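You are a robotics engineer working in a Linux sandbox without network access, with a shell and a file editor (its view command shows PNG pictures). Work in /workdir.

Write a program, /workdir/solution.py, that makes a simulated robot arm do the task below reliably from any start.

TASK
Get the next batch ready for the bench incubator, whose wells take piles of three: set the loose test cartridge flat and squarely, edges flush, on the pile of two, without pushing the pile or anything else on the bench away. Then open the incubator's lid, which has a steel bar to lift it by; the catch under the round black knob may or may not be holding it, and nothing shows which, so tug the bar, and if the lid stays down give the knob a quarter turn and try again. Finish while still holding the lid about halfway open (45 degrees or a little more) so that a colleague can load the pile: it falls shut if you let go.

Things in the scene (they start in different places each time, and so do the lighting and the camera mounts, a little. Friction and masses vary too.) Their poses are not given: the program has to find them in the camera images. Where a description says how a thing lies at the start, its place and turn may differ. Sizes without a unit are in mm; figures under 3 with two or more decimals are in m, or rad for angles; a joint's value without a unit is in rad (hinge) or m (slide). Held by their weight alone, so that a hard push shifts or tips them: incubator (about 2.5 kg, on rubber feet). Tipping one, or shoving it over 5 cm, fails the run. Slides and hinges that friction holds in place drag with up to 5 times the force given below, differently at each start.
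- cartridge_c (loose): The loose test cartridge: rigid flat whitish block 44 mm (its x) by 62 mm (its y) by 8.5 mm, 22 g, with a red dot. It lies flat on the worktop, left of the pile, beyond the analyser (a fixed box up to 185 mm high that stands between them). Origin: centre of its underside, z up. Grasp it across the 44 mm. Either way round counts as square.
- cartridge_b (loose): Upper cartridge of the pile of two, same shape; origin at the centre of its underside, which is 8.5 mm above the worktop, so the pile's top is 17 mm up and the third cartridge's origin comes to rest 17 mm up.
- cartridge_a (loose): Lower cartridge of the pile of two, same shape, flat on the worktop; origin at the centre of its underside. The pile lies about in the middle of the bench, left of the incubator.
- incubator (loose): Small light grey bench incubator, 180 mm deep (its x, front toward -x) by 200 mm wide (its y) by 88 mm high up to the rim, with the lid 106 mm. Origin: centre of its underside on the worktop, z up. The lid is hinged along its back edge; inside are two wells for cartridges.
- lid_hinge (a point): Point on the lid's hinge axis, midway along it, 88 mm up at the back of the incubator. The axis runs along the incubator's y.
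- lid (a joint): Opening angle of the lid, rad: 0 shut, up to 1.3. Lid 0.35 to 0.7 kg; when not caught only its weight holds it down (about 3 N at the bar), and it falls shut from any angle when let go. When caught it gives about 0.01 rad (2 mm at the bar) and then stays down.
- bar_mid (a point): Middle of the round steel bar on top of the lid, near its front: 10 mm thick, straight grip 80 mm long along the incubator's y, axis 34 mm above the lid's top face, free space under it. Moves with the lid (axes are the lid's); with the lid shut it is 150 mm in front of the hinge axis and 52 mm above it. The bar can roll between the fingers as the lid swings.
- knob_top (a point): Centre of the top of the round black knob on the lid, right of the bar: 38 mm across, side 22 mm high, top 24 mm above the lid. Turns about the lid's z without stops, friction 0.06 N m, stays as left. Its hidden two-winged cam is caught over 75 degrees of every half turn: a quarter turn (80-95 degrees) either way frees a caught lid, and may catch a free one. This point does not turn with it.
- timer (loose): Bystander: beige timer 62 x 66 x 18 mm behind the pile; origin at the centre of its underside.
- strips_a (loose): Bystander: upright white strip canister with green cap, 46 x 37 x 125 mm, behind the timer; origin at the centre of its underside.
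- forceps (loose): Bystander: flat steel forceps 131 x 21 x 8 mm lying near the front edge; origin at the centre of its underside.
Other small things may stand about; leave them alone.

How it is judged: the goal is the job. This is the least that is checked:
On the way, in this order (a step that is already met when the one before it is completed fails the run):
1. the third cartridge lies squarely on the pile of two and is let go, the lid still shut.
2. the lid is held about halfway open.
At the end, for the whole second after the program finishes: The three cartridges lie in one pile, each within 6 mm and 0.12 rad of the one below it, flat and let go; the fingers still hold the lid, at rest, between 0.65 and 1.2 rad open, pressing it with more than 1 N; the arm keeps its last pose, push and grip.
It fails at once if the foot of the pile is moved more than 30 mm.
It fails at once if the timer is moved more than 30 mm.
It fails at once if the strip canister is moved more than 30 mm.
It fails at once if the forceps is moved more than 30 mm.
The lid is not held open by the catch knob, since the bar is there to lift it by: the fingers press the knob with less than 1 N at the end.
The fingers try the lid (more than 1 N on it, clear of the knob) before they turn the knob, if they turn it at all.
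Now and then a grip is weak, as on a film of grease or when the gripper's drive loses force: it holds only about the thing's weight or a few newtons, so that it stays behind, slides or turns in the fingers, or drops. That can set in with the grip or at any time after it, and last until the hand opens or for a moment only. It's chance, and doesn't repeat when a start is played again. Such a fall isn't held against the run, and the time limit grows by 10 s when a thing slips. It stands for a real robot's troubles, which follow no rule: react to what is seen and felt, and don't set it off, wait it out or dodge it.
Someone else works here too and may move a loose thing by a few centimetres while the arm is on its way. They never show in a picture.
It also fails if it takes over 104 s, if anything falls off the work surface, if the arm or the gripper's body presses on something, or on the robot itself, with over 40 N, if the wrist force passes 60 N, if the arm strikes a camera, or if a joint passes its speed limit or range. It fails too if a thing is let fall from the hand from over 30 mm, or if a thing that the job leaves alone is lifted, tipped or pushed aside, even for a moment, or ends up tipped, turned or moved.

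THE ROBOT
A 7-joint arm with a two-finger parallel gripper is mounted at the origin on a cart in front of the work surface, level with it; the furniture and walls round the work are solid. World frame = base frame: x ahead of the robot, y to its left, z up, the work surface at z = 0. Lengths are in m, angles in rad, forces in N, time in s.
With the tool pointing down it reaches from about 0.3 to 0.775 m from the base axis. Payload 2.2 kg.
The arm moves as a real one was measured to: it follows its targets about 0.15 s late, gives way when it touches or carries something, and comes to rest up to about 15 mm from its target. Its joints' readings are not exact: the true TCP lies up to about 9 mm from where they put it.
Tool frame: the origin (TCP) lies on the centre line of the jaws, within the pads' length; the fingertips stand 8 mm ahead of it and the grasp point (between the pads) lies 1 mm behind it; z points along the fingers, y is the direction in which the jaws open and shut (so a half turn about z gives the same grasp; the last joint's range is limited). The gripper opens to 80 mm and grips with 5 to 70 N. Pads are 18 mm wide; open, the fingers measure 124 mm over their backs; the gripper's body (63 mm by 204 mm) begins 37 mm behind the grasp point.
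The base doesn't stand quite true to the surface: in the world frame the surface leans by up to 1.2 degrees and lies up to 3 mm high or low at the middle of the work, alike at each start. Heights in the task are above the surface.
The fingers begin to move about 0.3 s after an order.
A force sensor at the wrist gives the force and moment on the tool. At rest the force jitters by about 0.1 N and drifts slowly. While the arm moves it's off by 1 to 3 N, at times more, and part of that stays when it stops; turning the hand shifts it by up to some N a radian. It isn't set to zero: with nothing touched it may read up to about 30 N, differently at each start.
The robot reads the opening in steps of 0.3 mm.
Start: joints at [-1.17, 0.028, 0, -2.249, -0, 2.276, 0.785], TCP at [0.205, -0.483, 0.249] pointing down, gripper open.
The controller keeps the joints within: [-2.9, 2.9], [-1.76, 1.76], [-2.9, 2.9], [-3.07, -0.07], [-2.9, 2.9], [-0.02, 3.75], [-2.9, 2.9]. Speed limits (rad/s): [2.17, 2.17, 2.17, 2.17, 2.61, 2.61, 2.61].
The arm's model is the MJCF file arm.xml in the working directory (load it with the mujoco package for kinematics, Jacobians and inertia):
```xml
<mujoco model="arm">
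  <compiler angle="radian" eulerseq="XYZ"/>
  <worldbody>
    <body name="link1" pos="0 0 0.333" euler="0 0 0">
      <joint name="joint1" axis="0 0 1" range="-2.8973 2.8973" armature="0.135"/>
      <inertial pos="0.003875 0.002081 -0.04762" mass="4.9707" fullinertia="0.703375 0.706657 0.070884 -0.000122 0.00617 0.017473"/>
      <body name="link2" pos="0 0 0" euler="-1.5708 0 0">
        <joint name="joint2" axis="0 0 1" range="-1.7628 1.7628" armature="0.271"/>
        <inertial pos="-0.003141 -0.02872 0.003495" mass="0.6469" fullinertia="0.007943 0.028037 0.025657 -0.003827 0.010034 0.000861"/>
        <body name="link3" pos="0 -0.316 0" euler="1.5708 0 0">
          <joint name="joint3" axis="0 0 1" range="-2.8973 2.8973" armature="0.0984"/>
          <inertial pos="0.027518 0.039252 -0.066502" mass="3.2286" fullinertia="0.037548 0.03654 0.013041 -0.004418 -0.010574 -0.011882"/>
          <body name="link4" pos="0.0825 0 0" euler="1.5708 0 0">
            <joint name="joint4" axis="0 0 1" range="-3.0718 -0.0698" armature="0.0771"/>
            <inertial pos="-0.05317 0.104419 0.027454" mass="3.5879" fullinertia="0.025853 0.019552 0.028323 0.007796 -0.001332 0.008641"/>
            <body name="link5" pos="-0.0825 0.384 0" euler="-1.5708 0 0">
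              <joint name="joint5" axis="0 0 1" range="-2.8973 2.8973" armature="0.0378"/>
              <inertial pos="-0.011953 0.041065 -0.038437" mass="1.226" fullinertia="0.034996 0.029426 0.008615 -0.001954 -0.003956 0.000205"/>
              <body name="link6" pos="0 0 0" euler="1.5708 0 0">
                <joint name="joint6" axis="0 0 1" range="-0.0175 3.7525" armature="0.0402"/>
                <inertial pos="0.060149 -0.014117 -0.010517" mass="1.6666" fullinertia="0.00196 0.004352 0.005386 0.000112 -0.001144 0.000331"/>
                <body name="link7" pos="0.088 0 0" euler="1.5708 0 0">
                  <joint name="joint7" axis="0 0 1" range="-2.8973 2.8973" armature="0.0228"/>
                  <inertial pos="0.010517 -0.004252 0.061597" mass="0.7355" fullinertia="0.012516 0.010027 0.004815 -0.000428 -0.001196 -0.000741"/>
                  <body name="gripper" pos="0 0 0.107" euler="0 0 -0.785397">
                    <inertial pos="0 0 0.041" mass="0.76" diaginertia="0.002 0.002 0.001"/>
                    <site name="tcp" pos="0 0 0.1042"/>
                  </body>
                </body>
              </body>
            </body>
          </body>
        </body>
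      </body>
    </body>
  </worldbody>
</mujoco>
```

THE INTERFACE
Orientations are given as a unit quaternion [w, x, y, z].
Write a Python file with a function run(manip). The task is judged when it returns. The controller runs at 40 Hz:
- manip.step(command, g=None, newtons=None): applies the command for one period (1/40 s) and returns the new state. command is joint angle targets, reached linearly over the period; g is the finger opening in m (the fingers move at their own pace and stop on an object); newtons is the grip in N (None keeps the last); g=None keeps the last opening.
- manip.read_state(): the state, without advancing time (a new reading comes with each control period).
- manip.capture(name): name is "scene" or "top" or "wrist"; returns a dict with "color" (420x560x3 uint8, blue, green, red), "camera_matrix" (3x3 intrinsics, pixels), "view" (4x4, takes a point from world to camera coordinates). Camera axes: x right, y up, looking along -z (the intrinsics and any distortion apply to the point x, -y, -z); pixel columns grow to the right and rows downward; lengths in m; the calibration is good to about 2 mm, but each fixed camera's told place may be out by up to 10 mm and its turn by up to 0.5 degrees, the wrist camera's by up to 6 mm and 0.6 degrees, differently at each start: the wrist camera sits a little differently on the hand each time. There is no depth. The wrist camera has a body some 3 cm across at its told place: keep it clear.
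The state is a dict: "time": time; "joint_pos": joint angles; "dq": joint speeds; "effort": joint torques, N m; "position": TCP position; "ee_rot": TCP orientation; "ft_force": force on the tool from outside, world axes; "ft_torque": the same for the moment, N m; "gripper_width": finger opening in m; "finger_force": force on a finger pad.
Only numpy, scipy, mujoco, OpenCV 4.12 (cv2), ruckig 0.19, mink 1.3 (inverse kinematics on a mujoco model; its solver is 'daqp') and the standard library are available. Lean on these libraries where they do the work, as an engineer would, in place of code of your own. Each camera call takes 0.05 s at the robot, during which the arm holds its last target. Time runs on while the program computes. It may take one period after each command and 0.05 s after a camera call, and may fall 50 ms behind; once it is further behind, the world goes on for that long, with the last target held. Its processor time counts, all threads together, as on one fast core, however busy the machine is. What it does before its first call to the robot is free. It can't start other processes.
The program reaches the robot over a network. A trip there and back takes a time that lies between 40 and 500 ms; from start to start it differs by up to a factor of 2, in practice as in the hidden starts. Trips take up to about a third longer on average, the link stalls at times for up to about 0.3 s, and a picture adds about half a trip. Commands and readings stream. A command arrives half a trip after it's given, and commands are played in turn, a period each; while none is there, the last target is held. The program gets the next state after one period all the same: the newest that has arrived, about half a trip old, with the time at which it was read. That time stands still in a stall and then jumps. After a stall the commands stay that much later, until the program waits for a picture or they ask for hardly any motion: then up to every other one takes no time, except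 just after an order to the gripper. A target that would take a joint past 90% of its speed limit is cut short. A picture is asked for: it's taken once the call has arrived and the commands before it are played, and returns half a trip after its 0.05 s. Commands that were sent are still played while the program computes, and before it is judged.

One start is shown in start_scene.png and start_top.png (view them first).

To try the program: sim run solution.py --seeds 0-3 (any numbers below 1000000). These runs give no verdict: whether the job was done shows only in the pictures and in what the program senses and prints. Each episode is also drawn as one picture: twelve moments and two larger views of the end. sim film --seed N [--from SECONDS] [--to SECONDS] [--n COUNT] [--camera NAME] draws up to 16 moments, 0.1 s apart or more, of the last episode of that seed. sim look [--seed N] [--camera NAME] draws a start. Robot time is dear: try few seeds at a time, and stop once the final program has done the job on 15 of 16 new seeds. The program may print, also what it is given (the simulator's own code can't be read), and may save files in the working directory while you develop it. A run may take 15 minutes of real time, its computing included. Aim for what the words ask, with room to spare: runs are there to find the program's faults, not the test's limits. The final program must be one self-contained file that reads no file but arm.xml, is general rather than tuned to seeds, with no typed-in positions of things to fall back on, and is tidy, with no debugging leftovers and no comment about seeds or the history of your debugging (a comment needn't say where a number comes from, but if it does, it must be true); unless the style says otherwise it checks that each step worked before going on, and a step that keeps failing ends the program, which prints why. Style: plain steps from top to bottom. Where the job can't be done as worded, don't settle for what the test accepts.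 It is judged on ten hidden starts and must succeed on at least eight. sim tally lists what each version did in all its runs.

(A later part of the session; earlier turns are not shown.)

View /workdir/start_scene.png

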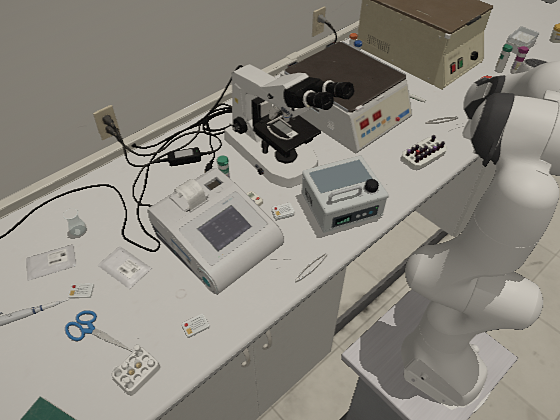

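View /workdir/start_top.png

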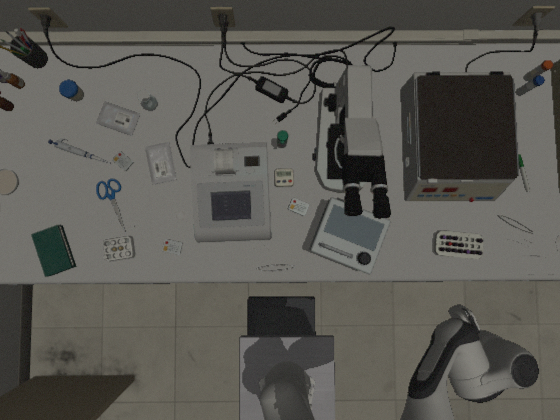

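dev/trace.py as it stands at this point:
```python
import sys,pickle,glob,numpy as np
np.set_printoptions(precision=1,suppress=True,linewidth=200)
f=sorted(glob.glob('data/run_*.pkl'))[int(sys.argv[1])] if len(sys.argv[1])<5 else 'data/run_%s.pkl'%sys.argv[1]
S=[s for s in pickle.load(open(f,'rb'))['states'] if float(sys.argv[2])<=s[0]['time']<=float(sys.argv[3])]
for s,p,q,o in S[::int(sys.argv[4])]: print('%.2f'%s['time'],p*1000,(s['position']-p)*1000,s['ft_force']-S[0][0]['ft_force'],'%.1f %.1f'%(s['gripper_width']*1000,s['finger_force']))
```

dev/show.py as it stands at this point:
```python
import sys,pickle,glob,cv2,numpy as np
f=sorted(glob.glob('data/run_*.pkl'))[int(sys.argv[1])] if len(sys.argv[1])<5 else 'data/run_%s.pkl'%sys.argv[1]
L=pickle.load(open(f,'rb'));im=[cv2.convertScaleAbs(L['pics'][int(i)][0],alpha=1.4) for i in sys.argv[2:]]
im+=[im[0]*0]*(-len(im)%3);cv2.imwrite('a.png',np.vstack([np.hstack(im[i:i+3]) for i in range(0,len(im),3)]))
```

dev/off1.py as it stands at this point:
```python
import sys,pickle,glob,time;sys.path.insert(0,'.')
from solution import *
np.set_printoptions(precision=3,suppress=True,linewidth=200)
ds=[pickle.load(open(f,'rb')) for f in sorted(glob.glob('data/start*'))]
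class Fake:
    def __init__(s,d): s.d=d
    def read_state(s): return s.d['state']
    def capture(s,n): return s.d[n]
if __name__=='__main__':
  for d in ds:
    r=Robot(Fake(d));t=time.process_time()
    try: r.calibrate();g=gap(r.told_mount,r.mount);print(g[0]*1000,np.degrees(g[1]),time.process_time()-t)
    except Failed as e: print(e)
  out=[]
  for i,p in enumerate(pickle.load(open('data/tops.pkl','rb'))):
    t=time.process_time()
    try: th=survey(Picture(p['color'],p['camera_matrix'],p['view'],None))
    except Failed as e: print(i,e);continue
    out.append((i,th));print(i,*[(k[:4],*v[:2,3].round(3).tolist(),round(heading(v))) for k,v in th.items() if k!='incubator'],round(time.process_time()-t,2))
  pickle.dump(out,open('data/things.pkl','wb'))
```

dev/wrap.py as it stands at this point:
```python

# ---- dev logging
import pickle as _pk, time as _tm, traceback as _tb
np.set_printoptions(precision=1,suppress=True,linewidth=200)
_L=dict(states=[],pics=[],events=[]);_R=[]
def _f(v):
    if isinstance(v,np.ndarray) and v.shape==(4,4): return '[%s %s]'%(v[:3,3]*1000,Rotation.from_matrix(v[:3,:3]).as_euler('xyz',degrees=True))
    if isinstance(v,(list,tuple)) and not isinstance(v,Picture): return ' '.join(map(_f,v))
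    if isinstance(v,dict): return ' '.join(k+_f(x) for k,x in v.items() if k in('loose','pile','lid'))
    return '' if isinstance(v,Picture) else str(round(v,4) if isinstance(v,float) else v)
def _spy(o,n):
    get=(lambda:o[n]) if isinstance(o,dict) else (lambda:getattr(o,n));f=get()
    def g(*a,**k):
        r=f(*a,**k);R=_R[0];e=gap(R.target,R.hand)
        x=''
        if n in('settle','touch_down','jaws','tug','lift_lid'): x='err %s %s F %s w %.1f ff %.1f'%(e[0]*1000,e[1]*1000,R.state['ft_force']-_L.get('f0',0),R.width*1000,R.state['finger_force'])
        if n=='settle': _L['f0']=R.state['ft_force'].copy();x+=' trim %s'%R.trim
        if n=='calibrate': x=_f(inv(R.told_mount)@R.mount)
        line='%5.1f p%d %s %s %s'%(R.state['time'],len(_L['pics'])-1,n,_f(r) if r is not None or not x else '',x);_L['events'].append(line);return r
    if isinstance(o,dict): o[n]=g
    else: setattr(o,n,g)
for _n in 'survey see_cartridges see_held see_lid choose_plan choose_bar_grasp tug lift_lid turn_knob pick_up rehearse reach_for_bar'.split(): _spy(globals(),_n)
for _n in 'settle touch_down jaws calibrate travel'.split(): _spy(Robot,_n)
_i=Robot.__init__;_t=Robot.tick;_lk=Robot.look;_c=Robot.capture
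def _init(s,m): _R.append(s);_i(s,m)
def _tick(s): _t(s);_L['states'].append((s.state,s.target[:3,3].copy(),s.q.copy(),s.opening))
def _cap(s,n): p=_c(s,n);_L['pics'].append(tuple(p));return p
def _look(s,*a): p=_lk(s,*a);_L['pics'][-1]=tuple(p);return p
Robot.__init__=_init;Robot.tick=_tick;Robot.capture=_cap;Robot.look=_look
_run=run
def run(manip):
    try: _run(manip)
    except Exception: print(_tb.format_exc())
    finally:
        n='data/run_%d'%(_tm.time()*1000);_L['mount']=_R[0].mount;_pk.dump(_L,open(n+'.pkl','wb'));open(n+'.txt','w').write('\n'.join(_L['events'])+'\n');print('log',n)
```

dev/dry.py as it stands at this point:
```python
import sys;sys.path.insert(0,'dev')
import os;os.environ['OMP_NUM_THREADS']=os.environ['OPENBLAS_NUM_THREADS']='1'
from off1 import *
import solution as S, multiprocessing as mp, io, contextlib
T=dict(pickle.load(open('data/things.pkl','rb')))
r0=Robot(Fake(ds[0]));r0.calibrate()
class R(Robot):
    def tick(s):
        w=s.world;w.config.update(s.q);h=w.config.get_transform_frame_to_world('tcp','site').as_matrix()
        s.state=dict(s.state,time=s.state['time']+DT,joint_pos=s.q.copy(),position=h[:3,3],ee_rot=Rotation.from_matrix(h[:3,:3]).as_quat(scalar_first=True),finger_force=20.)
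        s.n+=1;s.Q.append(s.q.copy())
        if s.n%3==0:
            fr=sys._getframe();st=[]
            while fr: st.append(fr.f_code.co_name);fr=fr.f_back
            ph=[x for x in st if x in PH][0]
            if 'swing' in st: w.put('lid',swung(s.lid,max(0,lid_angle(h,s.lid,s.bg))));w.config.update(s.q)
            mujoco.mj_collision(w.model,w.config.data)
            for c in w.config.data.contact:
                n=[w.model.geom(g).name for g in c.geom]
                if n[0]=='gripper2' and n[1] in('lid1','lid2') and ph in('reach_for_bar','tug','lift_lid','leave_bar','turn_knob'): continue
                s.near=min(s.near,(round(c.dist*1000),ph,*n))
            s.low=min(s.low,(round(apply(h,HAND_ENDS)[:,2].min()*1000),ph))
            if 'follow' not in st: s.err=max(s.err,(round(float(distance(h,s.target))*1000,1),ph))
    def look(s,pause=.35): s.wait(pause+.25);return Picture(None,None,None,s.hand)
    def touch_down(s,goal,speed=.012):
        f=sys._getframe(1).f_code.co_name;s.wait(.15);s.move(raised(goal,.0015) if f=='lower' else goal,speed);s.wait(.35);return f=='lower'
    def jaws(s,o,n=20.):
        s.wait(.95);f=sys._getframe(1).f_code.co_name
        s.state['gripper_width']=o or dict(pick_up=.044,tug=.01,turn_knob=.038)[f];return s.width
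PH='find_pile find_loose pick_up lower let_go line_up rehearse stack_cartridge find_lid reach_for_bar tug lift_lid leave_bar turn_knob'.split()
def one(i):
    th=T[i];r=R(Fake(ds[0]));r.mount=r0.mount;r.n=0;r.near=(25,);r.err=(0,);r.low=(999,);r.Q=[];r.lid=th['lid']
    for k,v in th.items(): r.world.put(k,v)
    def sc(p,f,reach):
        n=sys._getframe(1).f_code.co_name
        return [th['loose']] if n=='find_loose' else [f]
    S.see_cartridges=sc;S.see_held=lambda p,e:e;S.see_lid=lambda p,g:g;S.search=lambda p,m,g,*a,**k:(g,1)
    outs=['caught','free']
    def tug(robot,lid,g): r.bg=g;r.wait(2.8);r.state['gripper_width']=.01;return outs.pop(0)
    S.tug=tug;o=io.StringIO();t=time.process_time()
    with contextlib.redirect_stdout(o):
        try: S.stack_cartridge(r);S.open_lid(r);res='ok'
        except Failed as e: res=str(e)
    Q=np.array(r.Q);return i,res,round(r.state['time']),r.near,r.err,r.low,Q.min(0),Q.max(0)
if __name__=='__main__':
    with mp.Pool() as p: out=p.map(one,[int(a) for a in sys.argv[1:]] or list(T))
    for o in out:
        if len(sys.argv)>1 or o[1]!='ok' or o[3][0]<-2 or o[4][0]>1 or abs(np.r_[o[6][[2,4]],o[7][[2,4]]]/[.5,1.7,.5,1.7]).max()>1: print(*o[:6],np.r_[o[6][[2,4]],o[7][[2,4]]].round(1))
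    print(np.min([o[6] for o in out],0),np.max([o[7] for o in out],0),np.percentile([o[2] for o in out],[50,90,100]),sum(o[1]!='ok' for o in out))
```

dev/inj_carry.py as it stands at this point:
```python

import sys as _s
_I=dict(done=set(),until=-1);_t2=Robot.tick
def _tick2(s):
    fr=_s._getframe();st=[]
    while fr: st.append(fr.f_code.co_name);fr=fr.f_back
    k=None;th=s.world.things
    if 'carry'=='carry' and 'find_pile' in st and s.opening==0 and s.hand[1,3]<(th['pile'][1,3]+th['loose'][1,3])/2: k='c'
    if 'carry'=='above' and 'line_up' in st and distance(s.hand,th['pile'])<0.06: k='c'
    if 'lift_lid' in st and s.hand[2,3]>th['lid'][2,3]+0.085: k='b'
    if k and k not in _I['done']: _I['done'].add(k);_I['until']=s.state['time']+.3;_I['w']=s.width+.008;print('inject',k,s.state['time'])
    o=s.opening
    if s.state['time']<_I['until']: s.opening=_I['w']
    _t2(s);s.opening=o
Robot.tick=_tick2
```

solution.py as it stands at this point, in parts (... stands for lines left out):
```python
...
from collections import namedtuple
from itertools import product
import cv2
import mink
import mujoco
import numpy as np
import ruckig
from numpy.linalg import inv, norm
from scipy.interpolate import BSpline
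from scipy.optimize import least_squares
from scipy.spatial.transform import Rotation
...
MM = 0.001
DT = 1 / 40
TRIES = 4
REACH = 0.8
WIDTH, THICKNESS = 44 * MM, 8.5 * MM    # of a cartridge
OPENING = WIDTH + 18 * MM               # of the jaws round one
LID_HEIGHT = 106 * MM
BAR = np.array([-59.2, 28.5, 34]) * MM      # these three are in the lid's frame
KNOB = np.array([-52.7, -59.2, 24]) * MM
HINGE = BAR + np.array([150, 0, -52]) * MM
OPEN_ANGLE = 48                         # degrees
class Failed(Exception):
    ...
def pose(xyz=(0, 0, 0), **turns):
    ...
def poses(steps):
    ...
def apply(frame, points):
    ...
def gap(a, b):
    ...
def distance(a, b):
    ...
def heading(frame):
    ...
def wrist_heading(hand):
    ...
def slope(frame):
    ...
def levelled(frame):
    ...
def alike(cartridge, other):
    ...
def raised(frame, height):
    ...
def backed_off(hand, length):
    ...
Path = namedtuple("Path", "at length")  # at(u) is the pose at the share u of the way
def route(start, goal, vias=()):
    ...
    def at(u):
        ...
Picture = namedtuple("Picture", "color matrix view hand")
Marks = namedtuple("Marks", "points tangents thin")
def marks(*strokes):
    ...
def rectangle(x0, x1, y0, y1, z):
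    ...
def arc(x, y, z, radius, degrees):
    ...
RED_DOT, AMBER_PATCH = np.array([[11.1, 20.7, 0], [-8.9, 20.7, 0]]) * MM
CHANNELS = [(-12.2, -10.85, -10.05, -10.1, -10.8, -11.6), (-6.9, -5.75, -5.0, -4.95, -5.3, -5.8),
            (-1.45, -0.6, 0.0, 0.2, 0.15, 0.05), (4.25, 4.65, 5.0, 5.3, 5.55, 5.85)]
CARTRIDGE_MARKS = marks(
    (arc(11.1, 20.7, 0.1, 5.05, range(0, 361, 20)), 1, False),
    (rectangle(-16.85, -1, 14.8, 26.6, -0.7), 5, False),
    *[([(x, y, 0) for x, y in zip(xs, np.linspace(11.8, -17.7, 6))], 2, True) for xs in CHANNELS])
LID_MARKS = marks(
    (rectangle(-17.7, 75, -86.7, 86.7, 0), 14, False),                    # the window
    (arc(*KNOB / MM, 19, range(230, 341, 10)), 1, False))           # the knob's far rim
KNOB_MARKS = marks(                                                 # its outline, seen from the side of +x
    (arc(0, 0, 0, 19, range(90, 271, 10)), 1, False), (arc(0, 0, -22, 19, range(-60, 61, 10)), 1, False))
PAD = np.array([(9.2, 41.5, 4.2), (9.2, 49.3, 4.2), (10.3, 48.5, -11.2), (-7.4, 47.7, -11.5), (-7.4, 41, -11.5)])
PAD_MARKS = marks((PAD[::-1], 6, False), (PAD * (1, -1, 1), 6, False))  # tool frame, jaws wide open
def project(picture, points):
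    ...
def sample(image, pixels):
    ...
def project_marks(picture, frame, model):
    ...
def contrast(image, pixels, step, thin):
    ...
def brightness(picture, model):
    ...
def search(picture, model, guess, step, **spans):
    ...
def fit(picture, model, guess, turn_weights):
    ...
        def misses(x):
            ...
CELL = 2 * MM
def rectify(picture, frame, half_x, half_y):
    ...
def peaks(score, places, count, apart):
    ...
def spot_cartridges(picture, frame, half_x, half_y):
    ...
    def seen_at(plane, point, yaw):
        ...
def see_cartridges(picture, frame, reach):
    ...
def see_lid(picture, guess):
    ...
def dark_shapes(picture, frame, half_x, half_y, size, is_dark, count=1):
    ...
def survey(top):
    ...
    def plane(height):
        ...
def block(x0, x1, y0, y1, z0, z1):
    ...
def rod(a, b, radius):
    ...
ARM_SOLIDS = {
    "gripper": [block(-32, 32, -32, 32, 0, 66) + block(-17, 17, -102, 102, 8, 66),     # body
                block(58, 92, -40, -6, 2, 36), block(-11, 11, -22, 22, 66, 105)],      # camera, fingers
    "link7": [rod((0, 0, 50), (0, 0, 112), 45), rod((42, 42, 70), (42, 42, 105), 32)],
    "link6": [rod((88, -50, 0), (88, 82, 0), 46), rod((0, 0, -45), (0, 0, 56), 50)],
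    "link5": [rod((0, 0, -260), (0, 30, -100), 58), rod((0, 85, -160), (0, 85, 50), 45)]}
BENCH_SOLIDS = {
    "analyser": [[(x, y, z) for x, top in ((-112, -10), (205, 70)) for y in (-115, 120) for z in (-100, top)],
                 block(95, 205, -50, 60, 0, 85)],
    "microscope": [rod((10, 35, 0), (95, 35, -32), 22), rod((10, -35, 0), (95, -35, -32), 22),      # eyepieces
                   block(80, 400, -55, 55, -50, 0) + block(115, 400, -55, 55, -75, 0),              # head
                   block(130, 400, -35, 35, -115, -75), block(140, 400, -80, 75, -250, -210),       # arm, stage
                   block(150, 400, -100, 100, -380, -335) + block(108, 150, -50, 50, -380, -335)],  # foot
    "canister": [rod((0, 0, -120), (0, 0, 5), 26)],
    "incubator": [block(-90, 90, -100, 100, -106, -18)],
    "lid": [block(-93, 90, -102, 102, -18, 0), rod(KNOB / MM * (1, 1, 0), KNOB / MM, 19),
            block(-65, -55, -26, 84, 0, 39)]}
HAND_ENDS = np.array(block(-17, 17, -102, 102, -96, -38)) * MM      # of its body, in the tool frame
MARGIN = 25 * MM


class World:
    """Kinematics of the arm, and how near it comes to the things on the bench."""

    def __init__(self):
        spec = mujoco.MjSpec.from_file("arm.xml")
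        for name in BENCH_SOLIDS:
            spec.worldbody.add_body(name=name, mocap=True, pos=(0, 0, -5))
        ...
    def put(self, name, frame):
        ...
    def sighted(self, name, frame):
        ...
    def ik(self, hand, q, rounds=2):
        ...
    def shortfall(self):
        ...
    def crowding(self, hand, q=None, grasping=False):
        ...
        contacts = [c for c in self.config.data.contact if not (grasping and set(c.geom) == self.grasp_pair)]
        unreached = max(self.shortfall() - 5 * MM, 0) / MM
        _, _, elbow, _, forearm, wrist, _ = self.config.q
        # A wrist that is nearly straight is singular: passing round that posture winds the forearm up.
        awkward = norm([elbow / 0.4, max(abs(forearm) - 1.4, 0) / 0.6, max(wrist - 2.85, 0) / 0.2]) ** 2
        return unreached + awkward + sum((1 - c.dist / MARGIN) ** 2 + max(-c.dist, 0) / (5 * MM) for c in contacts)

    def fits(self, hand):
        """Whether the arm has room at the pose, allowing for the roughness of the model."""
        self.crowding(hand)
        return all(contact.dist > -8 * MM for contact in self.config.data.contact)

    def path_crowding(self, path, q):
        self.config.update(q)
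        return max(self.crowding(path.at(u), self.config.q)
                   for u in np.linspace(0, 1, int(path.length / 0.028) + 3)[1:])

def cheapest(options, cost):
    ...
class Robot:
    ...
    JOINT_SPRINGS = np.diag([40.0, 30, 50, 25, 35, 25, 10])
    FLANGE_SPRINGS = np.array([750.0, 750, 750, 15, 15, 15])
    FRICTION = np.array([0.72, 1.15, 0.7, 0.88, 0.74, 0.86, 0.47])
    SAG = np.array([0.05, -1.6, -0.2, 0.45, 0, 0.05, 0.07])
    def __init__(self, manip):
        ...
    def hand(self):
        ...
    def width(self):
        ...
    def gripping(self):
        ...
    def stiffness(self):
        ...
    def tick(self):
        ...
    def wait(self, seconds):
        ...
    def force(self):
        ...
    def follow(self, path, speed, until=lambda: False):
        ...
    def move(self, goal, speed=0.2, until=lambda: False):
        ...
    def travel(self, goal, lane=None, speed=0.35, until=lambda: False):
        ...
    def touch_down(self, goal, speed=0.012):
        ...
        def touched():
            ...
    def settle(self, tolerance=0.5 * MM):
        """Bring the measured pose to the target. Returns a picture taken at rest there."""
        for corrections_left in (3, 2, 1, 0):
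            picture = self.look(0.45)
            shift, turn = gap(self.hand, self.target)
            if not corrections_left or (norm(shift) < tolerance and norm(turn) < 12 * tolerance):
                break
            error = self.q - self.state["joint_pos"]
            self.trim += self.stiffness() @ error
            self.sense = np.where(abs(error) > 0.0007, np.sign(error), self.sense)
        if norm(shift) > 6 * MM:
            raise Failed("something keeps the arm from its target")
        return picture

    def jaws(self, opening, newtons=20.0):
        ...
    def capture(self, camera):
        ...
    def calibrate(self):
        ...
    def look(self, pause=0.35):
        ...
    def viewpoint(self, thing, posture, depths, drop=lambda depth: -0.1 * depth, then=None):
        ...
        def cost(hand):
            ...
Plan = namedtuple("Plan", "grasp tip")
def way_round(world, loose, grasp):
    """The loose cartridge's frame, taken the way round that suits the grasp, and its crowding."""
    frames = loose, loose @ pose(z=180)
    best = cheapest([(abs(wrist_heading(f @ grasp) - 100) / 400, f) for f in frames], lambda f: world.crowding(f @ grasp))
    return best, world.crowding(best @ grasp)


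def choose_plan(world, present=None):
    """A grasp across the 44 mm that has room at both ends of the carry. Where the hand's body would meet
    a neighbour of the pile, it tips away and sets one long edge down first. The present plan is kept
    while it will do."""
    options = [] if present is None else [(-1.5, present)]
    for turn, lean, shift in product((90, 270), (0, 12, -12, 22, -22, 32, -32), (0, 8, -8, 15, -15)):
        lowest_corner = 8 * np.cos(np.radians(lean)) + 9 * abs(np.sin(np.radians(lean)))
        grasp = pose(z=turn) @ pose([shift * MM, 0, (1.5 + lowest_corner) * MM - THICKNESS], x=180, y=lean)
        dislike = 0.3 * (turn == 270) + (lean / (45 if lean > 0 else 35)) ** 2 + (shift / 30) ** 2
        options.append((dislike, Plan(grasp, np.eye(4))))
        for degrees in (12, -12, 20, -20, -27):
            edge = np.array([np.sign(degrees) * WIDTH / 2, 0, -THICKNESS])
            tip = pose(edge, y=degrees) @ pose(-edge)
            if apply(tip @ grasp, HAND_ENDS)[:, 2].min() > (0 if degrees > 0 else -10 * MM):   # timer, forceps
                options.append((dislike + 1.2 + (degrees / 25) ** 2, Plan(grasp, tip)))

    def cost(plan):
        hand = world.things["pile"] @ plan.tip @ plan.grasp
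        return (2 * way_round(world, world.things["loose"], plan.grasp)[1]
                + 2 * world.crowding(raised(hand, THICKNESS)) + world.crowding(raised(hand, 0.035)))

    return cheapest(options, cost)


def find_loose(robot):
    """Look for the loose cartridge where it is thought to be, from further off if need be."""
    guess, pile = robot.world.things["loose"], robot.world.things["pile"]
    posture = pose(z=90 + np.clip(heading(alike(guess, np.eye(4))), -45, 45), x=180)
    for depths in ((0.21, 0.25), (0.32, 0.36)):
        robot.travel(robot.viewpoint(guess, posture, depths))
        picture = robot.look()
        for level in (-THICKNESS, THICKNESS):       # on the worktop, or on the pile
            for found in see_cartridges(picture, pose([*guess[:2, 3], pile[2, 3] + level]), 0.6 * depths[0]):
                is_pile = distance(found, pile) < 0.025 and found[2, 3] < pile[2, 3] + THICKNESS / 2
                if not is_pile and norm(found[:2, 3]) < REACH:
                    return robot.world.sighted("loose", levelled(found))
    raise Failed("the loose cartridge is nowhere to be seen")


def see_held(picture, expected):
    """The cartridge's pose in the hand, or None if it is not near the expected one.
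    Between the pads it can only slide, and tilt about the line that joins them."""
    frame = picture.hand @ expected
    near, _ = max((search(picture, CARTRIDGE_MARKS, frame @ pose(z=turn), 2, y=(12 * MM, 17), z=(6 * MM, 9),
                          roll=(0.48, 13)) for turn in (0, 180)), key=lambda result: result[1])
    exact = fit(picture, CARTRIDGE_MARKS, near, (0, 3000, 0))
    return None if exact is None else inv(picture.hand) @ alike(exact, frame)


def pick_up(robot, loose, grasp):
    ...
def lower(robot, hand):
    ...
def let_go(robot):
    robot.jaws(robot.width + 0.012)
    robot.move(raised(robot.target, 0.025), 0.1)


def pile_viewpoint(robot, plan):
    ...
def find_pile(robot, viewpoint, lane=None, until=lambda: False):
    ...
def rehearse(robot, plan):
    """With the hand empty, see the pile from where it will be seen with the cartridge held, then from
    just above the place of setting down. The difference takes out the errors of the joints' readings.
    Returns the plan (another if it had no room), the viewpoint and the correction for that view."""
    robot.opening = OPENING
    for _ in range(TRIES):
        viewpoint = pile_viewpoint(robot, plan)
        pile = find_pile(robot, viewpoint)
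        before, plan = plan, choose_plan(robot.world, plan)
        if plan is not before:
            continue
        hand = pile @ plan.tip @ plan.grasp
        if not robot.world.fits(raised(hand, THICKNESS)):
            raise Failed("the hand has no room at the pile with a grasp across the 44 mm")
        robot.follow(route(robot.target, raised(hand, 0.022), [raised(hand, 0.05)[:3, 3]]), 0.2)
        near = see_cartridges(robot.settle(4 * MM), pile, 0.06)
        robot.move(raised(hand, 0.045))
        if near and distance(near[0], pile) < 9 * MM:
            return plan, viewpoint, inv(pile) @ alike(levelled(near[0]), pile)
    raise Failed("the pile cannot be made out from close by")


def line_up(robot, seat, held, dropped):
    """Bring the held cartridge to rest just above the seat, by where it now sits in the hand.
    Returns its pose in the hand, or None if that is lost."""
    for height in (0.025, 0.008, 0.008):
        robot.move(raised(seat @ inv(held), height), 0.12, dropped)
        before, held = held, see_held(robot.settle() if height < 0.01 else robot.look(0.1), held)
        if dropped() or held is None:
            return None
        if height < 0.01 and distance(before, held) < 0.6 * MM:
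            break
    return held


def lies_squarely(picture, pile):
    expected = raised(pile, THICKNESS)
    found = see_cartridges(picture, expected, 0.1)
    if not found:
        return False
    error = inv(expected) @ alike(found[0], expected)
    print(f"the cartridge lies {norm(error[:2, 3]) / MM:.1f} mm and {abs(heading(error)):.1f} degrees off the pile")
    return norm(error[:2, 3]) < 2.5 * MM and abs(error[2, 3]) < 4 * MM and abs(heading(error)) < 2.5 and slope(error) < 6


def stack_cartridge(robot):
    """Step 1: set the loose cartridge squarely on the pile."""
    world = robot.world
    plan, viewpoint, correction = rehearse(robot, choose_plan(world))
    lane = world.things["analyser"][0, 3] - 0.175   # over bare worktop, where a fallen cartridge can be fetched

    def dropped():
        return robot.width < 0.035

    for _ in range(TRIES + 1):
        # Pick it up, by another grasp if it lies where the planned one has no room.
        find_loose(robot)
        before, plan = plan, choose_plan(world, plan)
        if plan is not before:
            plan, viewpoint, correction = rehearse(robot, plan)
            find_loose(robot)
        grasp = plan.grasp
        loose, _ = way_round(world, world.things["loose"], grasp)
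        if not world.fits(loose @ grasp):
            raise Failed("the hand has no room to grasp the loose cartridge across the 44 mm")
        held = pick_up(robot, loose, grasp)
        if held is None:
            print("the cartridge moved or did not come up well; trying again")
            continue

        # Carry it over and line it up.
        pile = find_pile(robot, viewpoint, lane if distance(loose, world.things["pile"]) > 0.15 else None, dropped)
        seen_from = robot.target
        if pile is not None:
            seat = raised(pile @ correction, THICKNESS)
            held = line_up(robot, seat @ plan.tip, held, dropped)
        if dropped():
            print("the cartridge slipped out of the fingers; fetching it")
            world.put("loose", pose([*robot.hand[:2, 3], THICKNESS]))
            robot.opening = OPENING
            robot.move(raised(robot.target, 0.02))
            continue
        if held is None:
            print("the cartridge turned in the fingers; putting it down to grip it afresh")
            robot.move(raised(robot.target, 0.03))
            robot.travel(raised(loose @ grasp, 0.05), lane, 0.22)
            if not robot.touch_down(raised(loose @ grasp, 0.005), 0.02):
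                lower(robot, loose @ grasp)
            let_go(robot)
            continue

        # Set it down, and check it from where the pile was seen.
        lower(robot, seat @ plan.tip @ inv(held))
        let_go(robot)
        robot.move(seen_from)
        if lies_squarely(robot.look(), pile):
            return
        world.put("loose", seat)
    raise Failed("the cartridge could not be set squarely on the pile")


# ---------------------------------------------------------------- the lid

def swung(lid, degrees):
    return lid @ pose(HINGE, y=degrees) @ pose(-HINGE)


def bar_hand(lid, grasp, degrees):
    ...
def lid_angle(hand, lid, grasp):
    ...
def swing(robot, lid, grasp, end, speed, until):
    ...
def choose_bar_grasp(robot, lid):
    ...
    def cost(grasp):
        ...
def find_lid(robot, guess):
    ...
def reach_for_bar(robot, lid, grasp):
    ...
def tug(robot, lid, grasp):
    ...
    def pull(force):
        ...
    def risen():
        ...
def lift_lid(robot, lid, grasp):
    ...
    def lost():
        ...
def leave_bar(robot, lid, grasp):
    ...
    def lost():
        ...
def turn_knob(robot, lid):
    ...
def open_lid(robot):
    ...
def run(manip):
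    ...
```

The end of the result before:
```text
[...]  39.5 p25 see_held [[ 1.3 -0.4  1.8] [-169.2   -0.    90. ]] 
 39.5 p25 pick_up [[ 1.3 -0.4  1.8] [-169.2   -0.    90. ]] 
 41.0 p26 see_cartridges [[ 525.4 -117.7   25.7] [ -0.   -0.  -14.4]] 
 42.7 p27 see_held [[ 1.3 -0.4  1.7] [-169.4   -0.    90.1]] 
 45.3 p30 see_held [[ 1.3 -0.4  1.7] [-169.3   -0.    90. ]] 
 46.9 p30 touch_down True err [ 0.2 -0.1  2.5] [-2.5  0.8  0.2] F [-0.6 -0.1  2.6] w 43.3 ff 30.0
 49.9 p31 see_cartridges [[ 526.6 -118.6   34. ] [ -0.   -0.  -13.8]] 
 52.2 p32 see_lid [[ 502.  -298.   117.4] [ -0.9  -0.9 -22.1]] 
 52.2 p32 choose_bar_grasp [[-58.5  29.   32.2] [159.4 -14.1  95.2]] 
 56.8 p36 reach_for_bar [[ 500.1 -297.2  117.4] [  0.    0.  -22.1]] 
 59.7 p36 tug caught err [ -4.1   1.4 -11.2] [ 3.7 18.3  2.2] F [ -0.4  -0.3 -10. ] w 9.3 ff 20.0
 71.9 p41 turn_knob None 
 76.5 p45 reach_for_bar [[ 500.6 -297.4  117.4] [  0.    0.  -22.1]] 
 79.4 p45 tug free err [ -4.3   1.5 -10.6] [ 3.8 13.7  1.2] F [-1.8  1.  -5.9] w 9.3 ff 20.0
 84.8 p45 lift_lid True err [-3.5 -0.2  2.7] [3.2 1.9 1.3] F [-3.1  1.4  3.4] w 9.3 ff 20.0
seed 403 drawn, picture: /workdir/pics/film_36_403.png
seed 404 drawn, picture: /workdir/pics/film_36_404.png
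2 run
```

```bash
cd /workdir && python3 dev/trace.py 1799223818721 35.3 40 8; python3 dev/trace.py 1799223923932 80.4 83 5; python3 dev/show.py 1799223818721 13 20 22; cp a.png b.png;  python3 dev/show.py 1799223868189 11 12 13; python3 -c "
import cv2,numpy as np;a=cv2.imread('b.png');b=cv2.imread('a.png');cv2.imwrite('a.png',np.vstack([a,b]))"
cat > dev/edge.py <<'E'
import sys;sys.path.insert(0,'dev')
from off1 import *
T=dict(pickle.load(open('data/things.pkl','rb')));tops=pickle.load(open('data/tops.pkl','rb'));o=[]
for i in list(T)[:80]:
    p=tops[i];pic=Picture(p['color'],p['camera_matrix'],p['view'],None);a=T[i]['analyser']
    im,pl=rectify(pic,pose([a[0,3]-.26,.35,0]),.06,.1);g=np.median(im.mean(2),axis=1);o.append(pl[np.diff(g).argmax(),0,0]-.26)
print(np.percentile(o,[0,10,50,90,100]), np.percentile([t['loose'][0,3]-t['analyser'][0,3] for t in T.values()],[0,5,50]))
E
python3 dev/edge.py
```

View /workdir/a.png

```text
35.47 [413.8  50.9  45.4] [-0.2 -4.4  0.7] [0. 0. 0.] 61.9 0.0
35.65 [413.3  51.2  38.9] [ 0.3 -4.7  7.2] [ 0.1 -0.2  0. ] 61.9 0.0
35.85 [412.4  51.8  28.1] [ 1.5 -5.  17.3] [2.  0.2 2.5] 61.9 0.0
36.06 [412.3  51.8  27.5] [ 2.8 -5.3 10.2] [3.7 0.7 2.1] 61.9 0.0
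36.27 [412.3  51.8  27.5] [ 3.5 -6.1  2.4] [ 2.5 -0.7  2.5] 61.9 0.1
36.66 [412.3  51.8  27.5] [ 3.6 -6.1  2.1] [ 3.3 -0.2  1. ] 61.9 0.1
36.86 [412.3  51.8  27.5] [ 3.5 -5.9  2. ] [ 4.8 -4.4  2.5] 61.9 0.1
37.07 [412.3  51.8  27.5] [ 3.4 -5.9  2. ] [ 3.3 -4.8  4.7] 61.9 0.0
37.47 [412.3  51.8  27.5] [ 3.4 -5.9  2. ] [ 3.3 -4.8  4.4] 61.9 0.0
37.67 [412.3  51.8  27.5] [ 3.3 -5.6  2. ] [  4.7 -10.    5.8] 61.9 0.0
38.06 [412.3  51.8  27.5] [ 3.3 -5.6  2. ] [  5.  -10.    5.8] 61.9 0.0
38.27 [412.3  51.8  27.5] [ 3.1 -5.4  1.9] [  6.6 -14.5   6.9] 61.9 0.0
80.40 [ 491.5 -262.4  209.1] [-16.1   6.2 -19.2] [0. 0. 0.] 9.3 20.0
80.53 [ 496.5 -264.4  214.3] [-17.4   6.6 -18.6] [-0.4  0.6 -0.5] 9.3 20.0
80.65 [ 501.7 -266.6  219.3] [-18.5   7.  -17.9] [-3.1  1.6  2.8] 9.3 20.0
80.78 [ 507.1 -268.8  223.9] [-19.2   7.2 -16.5] [-3.4  1.7  3.4] 9.3 20.0
80.89 [ 512.8 -271.   228.3] [-20.3   7.6 -15.4] [0.2 0.2 1. ] 9.3 20.0
81.03 [ 518.6 -273.4  232.5] [-20.    7.4 -13. ] [-0.5 -0.2  2.4] 9.3 20.0
81.16 [ 524.6 -275.8  236.3] [-20.6   7.4 -11.5] [ 1.1 -0.7 -0.6] 11.1 1.7
81.28 [ 527.  -276.8  237.7] [-16.6   5.8  -8.5] [-1.6  0.9  5.2] 16.6 2.9
81.40 [ 527.  -276.8  237.7] [-10.4   3.1  -3.4] [ 1.  -0.2  4.5] 17.3 2.4
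81.53 [ 527.  -276.8  237.7] [-5.6  1.2  0.6] [1.7 0.7 5.4] 9.7 4.2
81.66 [ 527.  -276.8  237.7] [-4.8  0.8  1.1] [-0.4  0.8  6.9] 9.3 20.0
81.78 [ 527.  -276.8  237.7] [-4.8  0.8  1.1] [-0.5  0.8  6.4] 9.3 20.0
81.91 [ 527.  -276.8  237.7] [-4.8  0.8  1.1] [-0.4  0.7  6.4] 9.3 20.0
82.03 [ 528.1 -277.2  238.3] [-5.9  1.2  0.5] [-0.4  0.7  6.4] 9.3 20.0
82.16 [ 533.3 -279.4  241.1] [-11.1   3.3  -2.3] [-0.5  0.8  6.5] 9.3 20.0
82.28 [ 539.7 -281.9  244.2] [-17.3   5.9  -5.2] [-1.2  0.3  5.2] 9.3 20.0
82.40 [ 546.2 -284.6  246.9] [-21.4   7.5  -6.4] [-1.2 -0.7  3.7] 9.3 20.0
82.53 [ 551.4 -286.7  248.8] [-21.1   7.3  -5.2] [-0.2 -0.4  4.5] 9.3 20.0
82.65 [ 552.3 -287.1  249.1] [-15.3   4.8  -1.9] [-1.2 -0.6  6.3] 9.3 20.0
82.78 [ 552.3 -287.1  249.1] [-8.5  1.9  1.2] [-0.7  0.1  6.5] 9.3 20.0
82.90 [ 552.3 -287.1  249.1] [-5.2  0.4  2.3] [-0.7 -0.1  7.2] 9.3 20.0
[-0.256 -0.254 -0.252 -0.248 -0.248] [-0.214 -0.203 -0.129]
```

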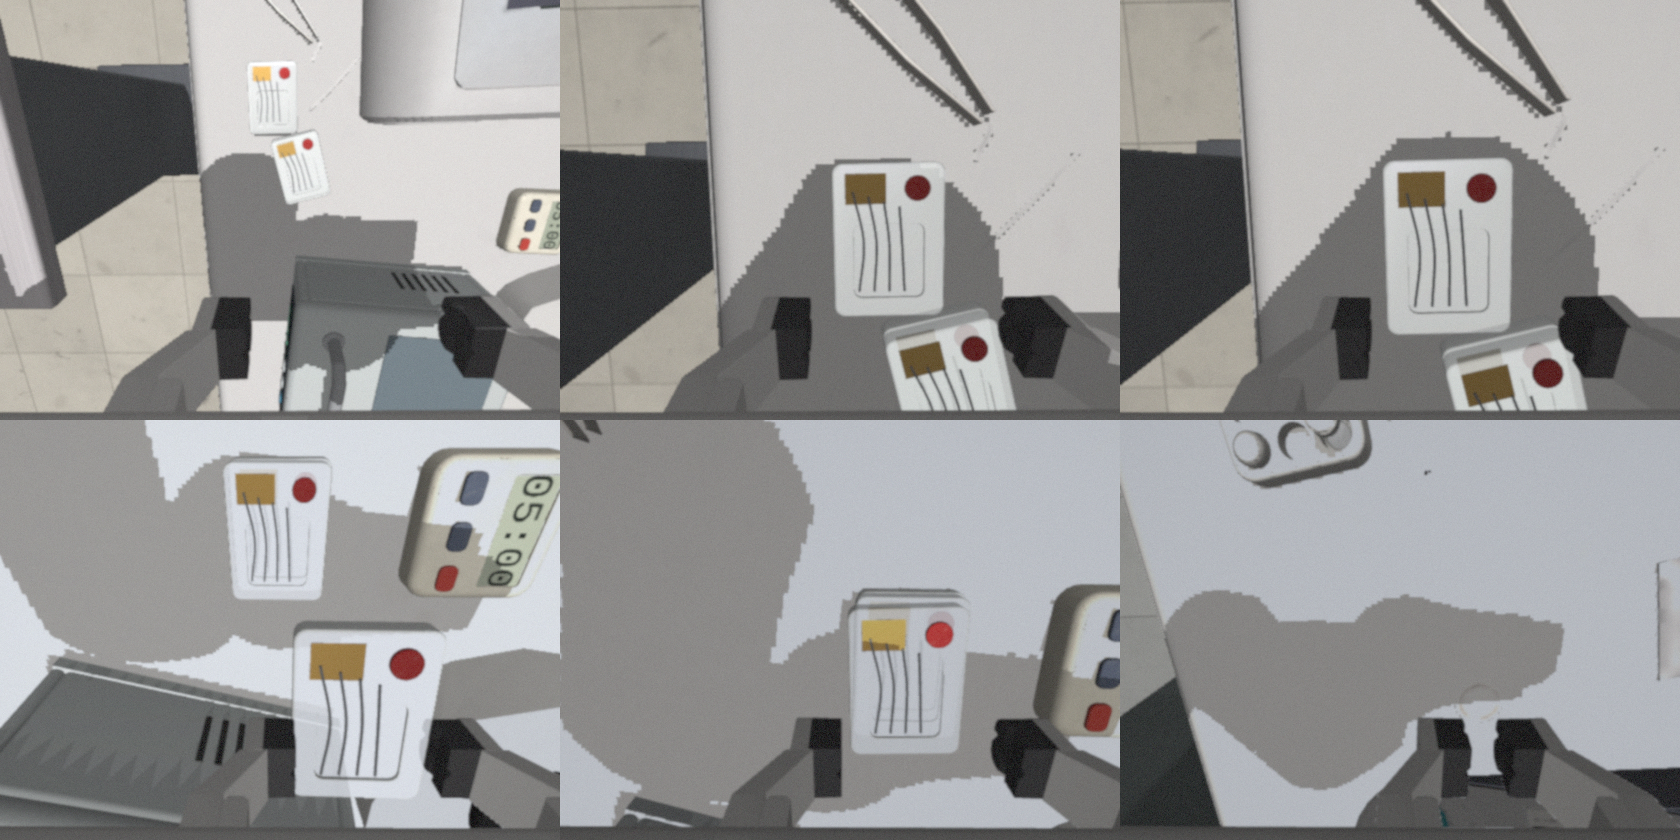

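```bash
cd /workdir && python3 - <<'E'
s=open('solution.py').read()
def rep(a,b,n=1):
    global s
    assert s.count(a)==n,(a,s.count(a));s=s.replace(a,b)
rep('''    def fits(self, hand):
        """Whether the arm has room at the pose, allowing for the roughness of the model."""
        self.crowding(hand)
        return all(contact.dist > -8 * MM for contact in self.config.data.contact)
''','''    def room(self, hand):
        """The least gap between the arm and the things on the bench; negative for an overlap."""
        self.crowding(hand)
        return min((contact.dist for contact in self.config.data.contact), default=MARGIN)
''')
rep('MARGIN = 25 * MM\n','''MARGIN = 25 * MM
ROUGHNESS = 8 * MM          # an overlap in the model of less than this may still be clear
FRONT_EDGE = -252 * MM      # x of the worktop's edge in the analyser's frame
''')
rep("            self.trim += self.stiffness() @ error\n","            self.trim = np.clip(self.trim + self.stiffness() @ error, self.SAG - 1.5, self.SAG + 1.5)\n")
rep('''def choose_plan(world, present=None):''','''def choose_plan(world, present=None):''')
rep('''        return (2 * way_round(world, world.things["loose"], plan.grasp)[1]
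''','''        return (min(2 * way_round(world, world.things["loose"], plan.grasp)[1], 3)      # it can be slid clear
''')
rep('if not robot.world.fits(raised(hand, THICKNESS)):','if robot.world.room(raised(hand, THICKNESS)) < -ROUGHNESS:')
rep('''def see_held(''','''def slide_clear(robot, loose, grasp):
    """Press the fingertips on the cartridge and draw it along the worktop to where the grasp has room."""
    world = robot.world
    pile, edge = world.things["pile"], world.things["analyser"][0, 3] + FRONT_EDGE
    hand = cheapest([(abs(turn - 90) / 400, pose(loose[:3, 3] + (0, 0, 8 * MM), z=turn, x=180))
                     for turn in range(-30, 211, 30)], world.crowding)
    options = []
    for bearing, length in product(range(0, 360, 30), np.arange(0.015, 0.16, 0.007)):
        shift = pose(length * pose(z=bearing)[:3, 0])
        away = gap(pile, loose)[0] @ shift[:3, 3] > 0
        if (shift @ loose)[0, 3] > edge + 0.022 and distance(shift @ loose, pile) > (0.095 if away else 0.095 + length):
            options.append((15 * length, shift))
    shift = cheapest(options, lambda s: 3 * way_round(world, s @ loose, grasp)[1] + world.crowding(s @ hand))
    if shift is None or world.room(hand) < -ROUGHNESS:
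        raise Failed("the cartridge lies where the hand cannot get at it")
    robot.opening = 0.012
    robot.travel(raised(hand, 0.025))
    robot.move(raised(hand, 0.008))
    robot.settle(2 * MM)
    if robot.touch_down(raised(hand, -6 * MM), 0.015):
        robot.move(raised(robot.hand, -5 * MM), 0.05)
        robot.move(shift @ robot.target, 0.05)
        robot.wait(0.2)
        world.put("loose", shift @ loose)
    robot.move(raised(robot.target, 0.035))


def see_held(''')
a=s.index('def line_up');b=s.index('def lies_squarely')
s=s[:a]+'''def line_up(robot, seat, grasp, held, dropped):
    """Bring the held cartridge to rest just above the seat, by where it now sits in the hand.
    Returns its pose in the hand, or None if it has fallen or turned."""
    for height in (0.025, 0.008, 0.008):
        robot.move(raised(seat @ inv(held), height), 0.12, dropped)
        before, held = held, see_held(robot.settle() if height < 0.01 else robot.look(0.1), held)
        if dropped() or held is None or slope(grasp @ held) > 12:
            return None
        if height < 0.01 and distance(before, held) < 0.6 * MM:
            break
    return held


def put_back(robot, hand, lane, dropped):
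    """After a slip: set the cartridge down where it was picked up, unless it has fallen."""
    robot.wait(0.5)
    if not dropped():
        print("the cartridge turned in the fingers; putting it down to grip it afresh")
        robot.move(raised(robot.target, 0.03))
        robot.travel(raised(hand, 0.05), lane, 0.22, dropped)
    if dropped():
        print("the cartridge slipped out of the fingers; fetching it")
    elif not robot.touch_down(raised(hand, 0.005), 0.02):
        lower(robot, hand)
    let_go(robot)


'''+s[b:]
a=s.index('def stack_cartridge');b=s.index('# ---------------------------------------------------------------- the lid')
s=s[:a]+'''def stack_cartridge(robot):
    """Step 1: set the loose cartridge squarely on the pile."""
    world = robot.world
    (grasp, tip), viewpoint, correction = rehearse(robot, choose_plan(world))

    def dropped():
        """Whether the fingers are empty. While they are not, the cartridge's place is noted."""
        if robot.width > 0.035 and robot.gripping:
            world.put("loose", pose([*robot.hand[:2, 3], THICKNESS]))
        return robot.width < 0.035

    for _ in range(TRIES + 2):
        # Find it, and see that the hand has room round it.
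        loose, _ = way_round(world, find_loose(robot), grasp)
        from_pile = gap(world.things["pile"], loose)[0]
        if from_pile[2] > THICKNESS / 2:
            if world.room(loose @ grasp) < -ROUGHNESS:
                raise Failed("the cartridge lies askew on the pile, where the hand has no room to take it again")
        elif world.room(loose @ grasp) < 1 * MM or norm(from_pile) < 0.08:
            print("the hand has no room round the cartridge; sliding it clear")
            slide_clear(robot, loose, grasp)
            continue

        # Pick it up.
        held = pick_up(robot, loose, grasp)
        if held is None:
            print("the cartridge moved or did not come up well; trying again")
            continue

        # Carry it over bare worktop, where it can be fetched if it falls, and line it up.
        lane = world.things["analyser"][0, 3] + FRONT_EDGE + 0.075 if norm(from_pile) > 0.15 else None
        pile = find_pile(robot, viewpoint, lane, dropped)
        seen_from = robot.target
        if pile is not None:
            seat = raised(pile @ correction, THICKNESS)
            held = line_up(robot, seat @ tip, grasp, held, dropped)
        if pile is None or held is None:
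            put_back(robot, loose @ grasp, lane, dropped)
            continue

        # Set it down, and check it from where the pile was seen.
        lower(robot, seat @ tip @ inv(held))
        let_go(robot)
        robot.move(seen_from)
        if lies_squarely(robot.look(), pile):
            return
        world.put("loose", seat)
    raise Failed("the cartridge could not be set squarely on the pile")


'''+s[b:]
rep('''    robot.jaws(robot.width + 0.012)
''','''    robot.jaws(WIDTH + 0.011)
''')
rep('''    guess, pile = robot.world.things["loose"], robot.world.things["pile"]
''','''    guess, pile = robot.world.things["loose"], robot.world.things["pile"]
    robot.opening = OPENING
''')
rep("< 2.5 * MM and abs(error[2, 3]) < 4 * MM and abs(heading(error)) < 2.5 and","< 3 * MM and abs(error[2, 3]) < 4 * MM and abs(heading(error)) < 3 and")
open('solution.py','w').write(s)
w=open('dev/wrap.py').read().replace('pick_up rehearse','pick_up slide_clear rehearse');open('dev/wrap.py','w').write(w)
s=open('dev/dry.py').read()
rep("return [th['loose']] if","return [r.world.things['loose']] if")
rep("return f=='lower'","return f in('lower','slide_clear')")
rep("if f=='lower' else goal","if f=='lower' else raised(goal,.006) if f=='slide_clear' else goal")
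rep("PH='find_pile","PH='slide_clear find_pile")
rep("    Q=np.array(r.Q);","    if 'sliding' in o.getvalue(): res+=' slid %d %s'%(o.getvalue().count('sliding'),(r.slid[:2,3]-th['loose'][:2,3])*1000)\n    Q=np.array(r.Q);")
rep("    outs=[","""    def sl(*a): SL(*a);r.slid=r.world.things['loose']
    S.slide_clear=sl
    outs=[""")
rep("def one(","SL=S.slide_clear\ndef one(")
open('dev/dry.py','w').write(s)
E
sed -i "s/_I\['w'\]=s.width+.008/_I['w']=s.width+(.008 if k=='c' else .03)/; s/+\.3;/+(.3 if k=='c' else .6);/" dev/inj_*.py
time python3 dev/dry.py
```

```text
17 ok 58 (-9, 'find_loose', 'gripper0', 'microscope4') (0.0, 'turn_knob') (24, 'let_go') [-0.  -1.6  0.   0.6]
24 ok 58 (-7, 'lift_lid', 'gripper1', 'microscope1') (0.0, 'turn_knob') (47, 'pick_up') [-0.  -0.5  0.   0.8]
58 ok slid 1 [ 0. 78.] 68 (9, 'pick_up', 'gripper0', 'analyser0') (0.0, 'turn_knob') (28, 'let_go') [-0.  -0.3  0.   1.3]
68 the hand has no room at the pile with a grasp across the 44 mm 5 (15, 'find_pile', 'link61', 'microscope0') (0.0, 'find_pile') (145, 'find_pile') [ 0.  -0.4  0.  -0. ]
74 the hand has no room at the pile with a grasp across the 44 mm 5 (25,) (0.0, 'find_pile') (87, 'find_pile') [-0.  -0.1  0.   1.2]
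81 ok 59 (-12, 'rehearse', 'link60', 'microscope1') (0.0, 'turn_knob') (41, 'pick_up') [-0.  -0.4  0.   0.8]
93 the hand has no room at the pile with a grasp across the 44 mm 4 (25,) (0.0, 'find_pile') (100, 'find_pile') [-0.  -0.   0.   1.2]
103 ok slid 1 [-32.     55.426] 66 (10, 'lift_lid', 'gripper0', 'microscope2') (0.0, 'turn_knob') (45, 'pick_up') [-0.  -0.7  0.   0.8]
109 ok 59 (-28, 'find_lid', 'link60', 'microscope0') (0.0, 'turn_knob') (24, 'let_go') [-0.  -0.5  0.   1.1]
120 the hand has no room at the pile with a grasp across the 44 mm 4 (23, 'find_pile', 'gripper1', 'microscope2') (0.0, 'find_pile') (202, 'find_pile') [-0.  -0.2  0.  -0. ]
123 ok 54 (-7, 'let_go', 'gripper0', 'analyser0') (0.0, 'turn_knob') (24, 'let_go') [-0.  -1.6  0.   1. ]
131 ok 60 (-8, 'line_up', 'gripper0', 'canister0') (0.0, 'turn_knob') (47, 'pick_up') [-0.  -1.1  0.   0.2]
132 ok 63 (-3, 'let_go', 'gripper0', 'analyser0') (0.5, 'pick_up') (24, 'let_go') [-1.1 -1.2  0.   1.5]
138 ok 61 (-3, 'pick_up', 'gripper0', 'analyser0') (0.0, 'turn_knob') (45, 'pick_up') [-0.  -0.6  0.   0.5]
143 ok 59 (-3, 'find_pile', 'gripper0', 'analyser0') (0.0, 'turn_knob') (45, 'pick_up') [-0.  -1.1  0.1  0.6]
160 ok slid 1 [ 0. 43.] 68 (-2, 'lift_lid', 'gripper0', 'lid0') (0.0, 'turn_knob') (41, 'pick_up') [-0.  -0.2  0.   1. ]
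170 ok slid 1 [ 0. 92.] 65 (14, 'lift_lid', 'gripper2', 'lid0') (0.0, 'turn_knob') (47, 'pick_up') [-0.  -0.5  0.   0.1]
174 ok 58 (-3, 'find_loose', 'gripper0', 'microscope4') (0.0, 'turn_knob') (36, 'pick_up') [-0.  -1.2  0.   0.6]
176 ok slid 1 [ 0. 71.] 67 (7, 'lift_lid', 'link71', 'microscope1') (0.0, 'turn_knob') (45, 'pick_up') [-0.  -0.6  0.   0.7]
178 ok 55 (-4, 'let_go', 'gripper0', 'analyser0') (0.0, 'turn_knob') (45, 'pick_up') [-0.  -0.7  0.   0.9]
188 ok slid 1 [-43.301  25.   ] 63 (11, 'lift_lid', 'link71', 'microscope1') (0.0, 'turn_knob') (45, 'pick_up') [-0.  -0.1  0.   0.7]
[-1.176 -0.483 -1.077 -2.992 -1.64   1.427 -2.817] [ 1.53   1.414  0.072 -0.486  1.564  3.254  2.817] [57. 59. 68.] 10

real	2m1.750s
user	7m32.137s
sys	0m0.354s
```

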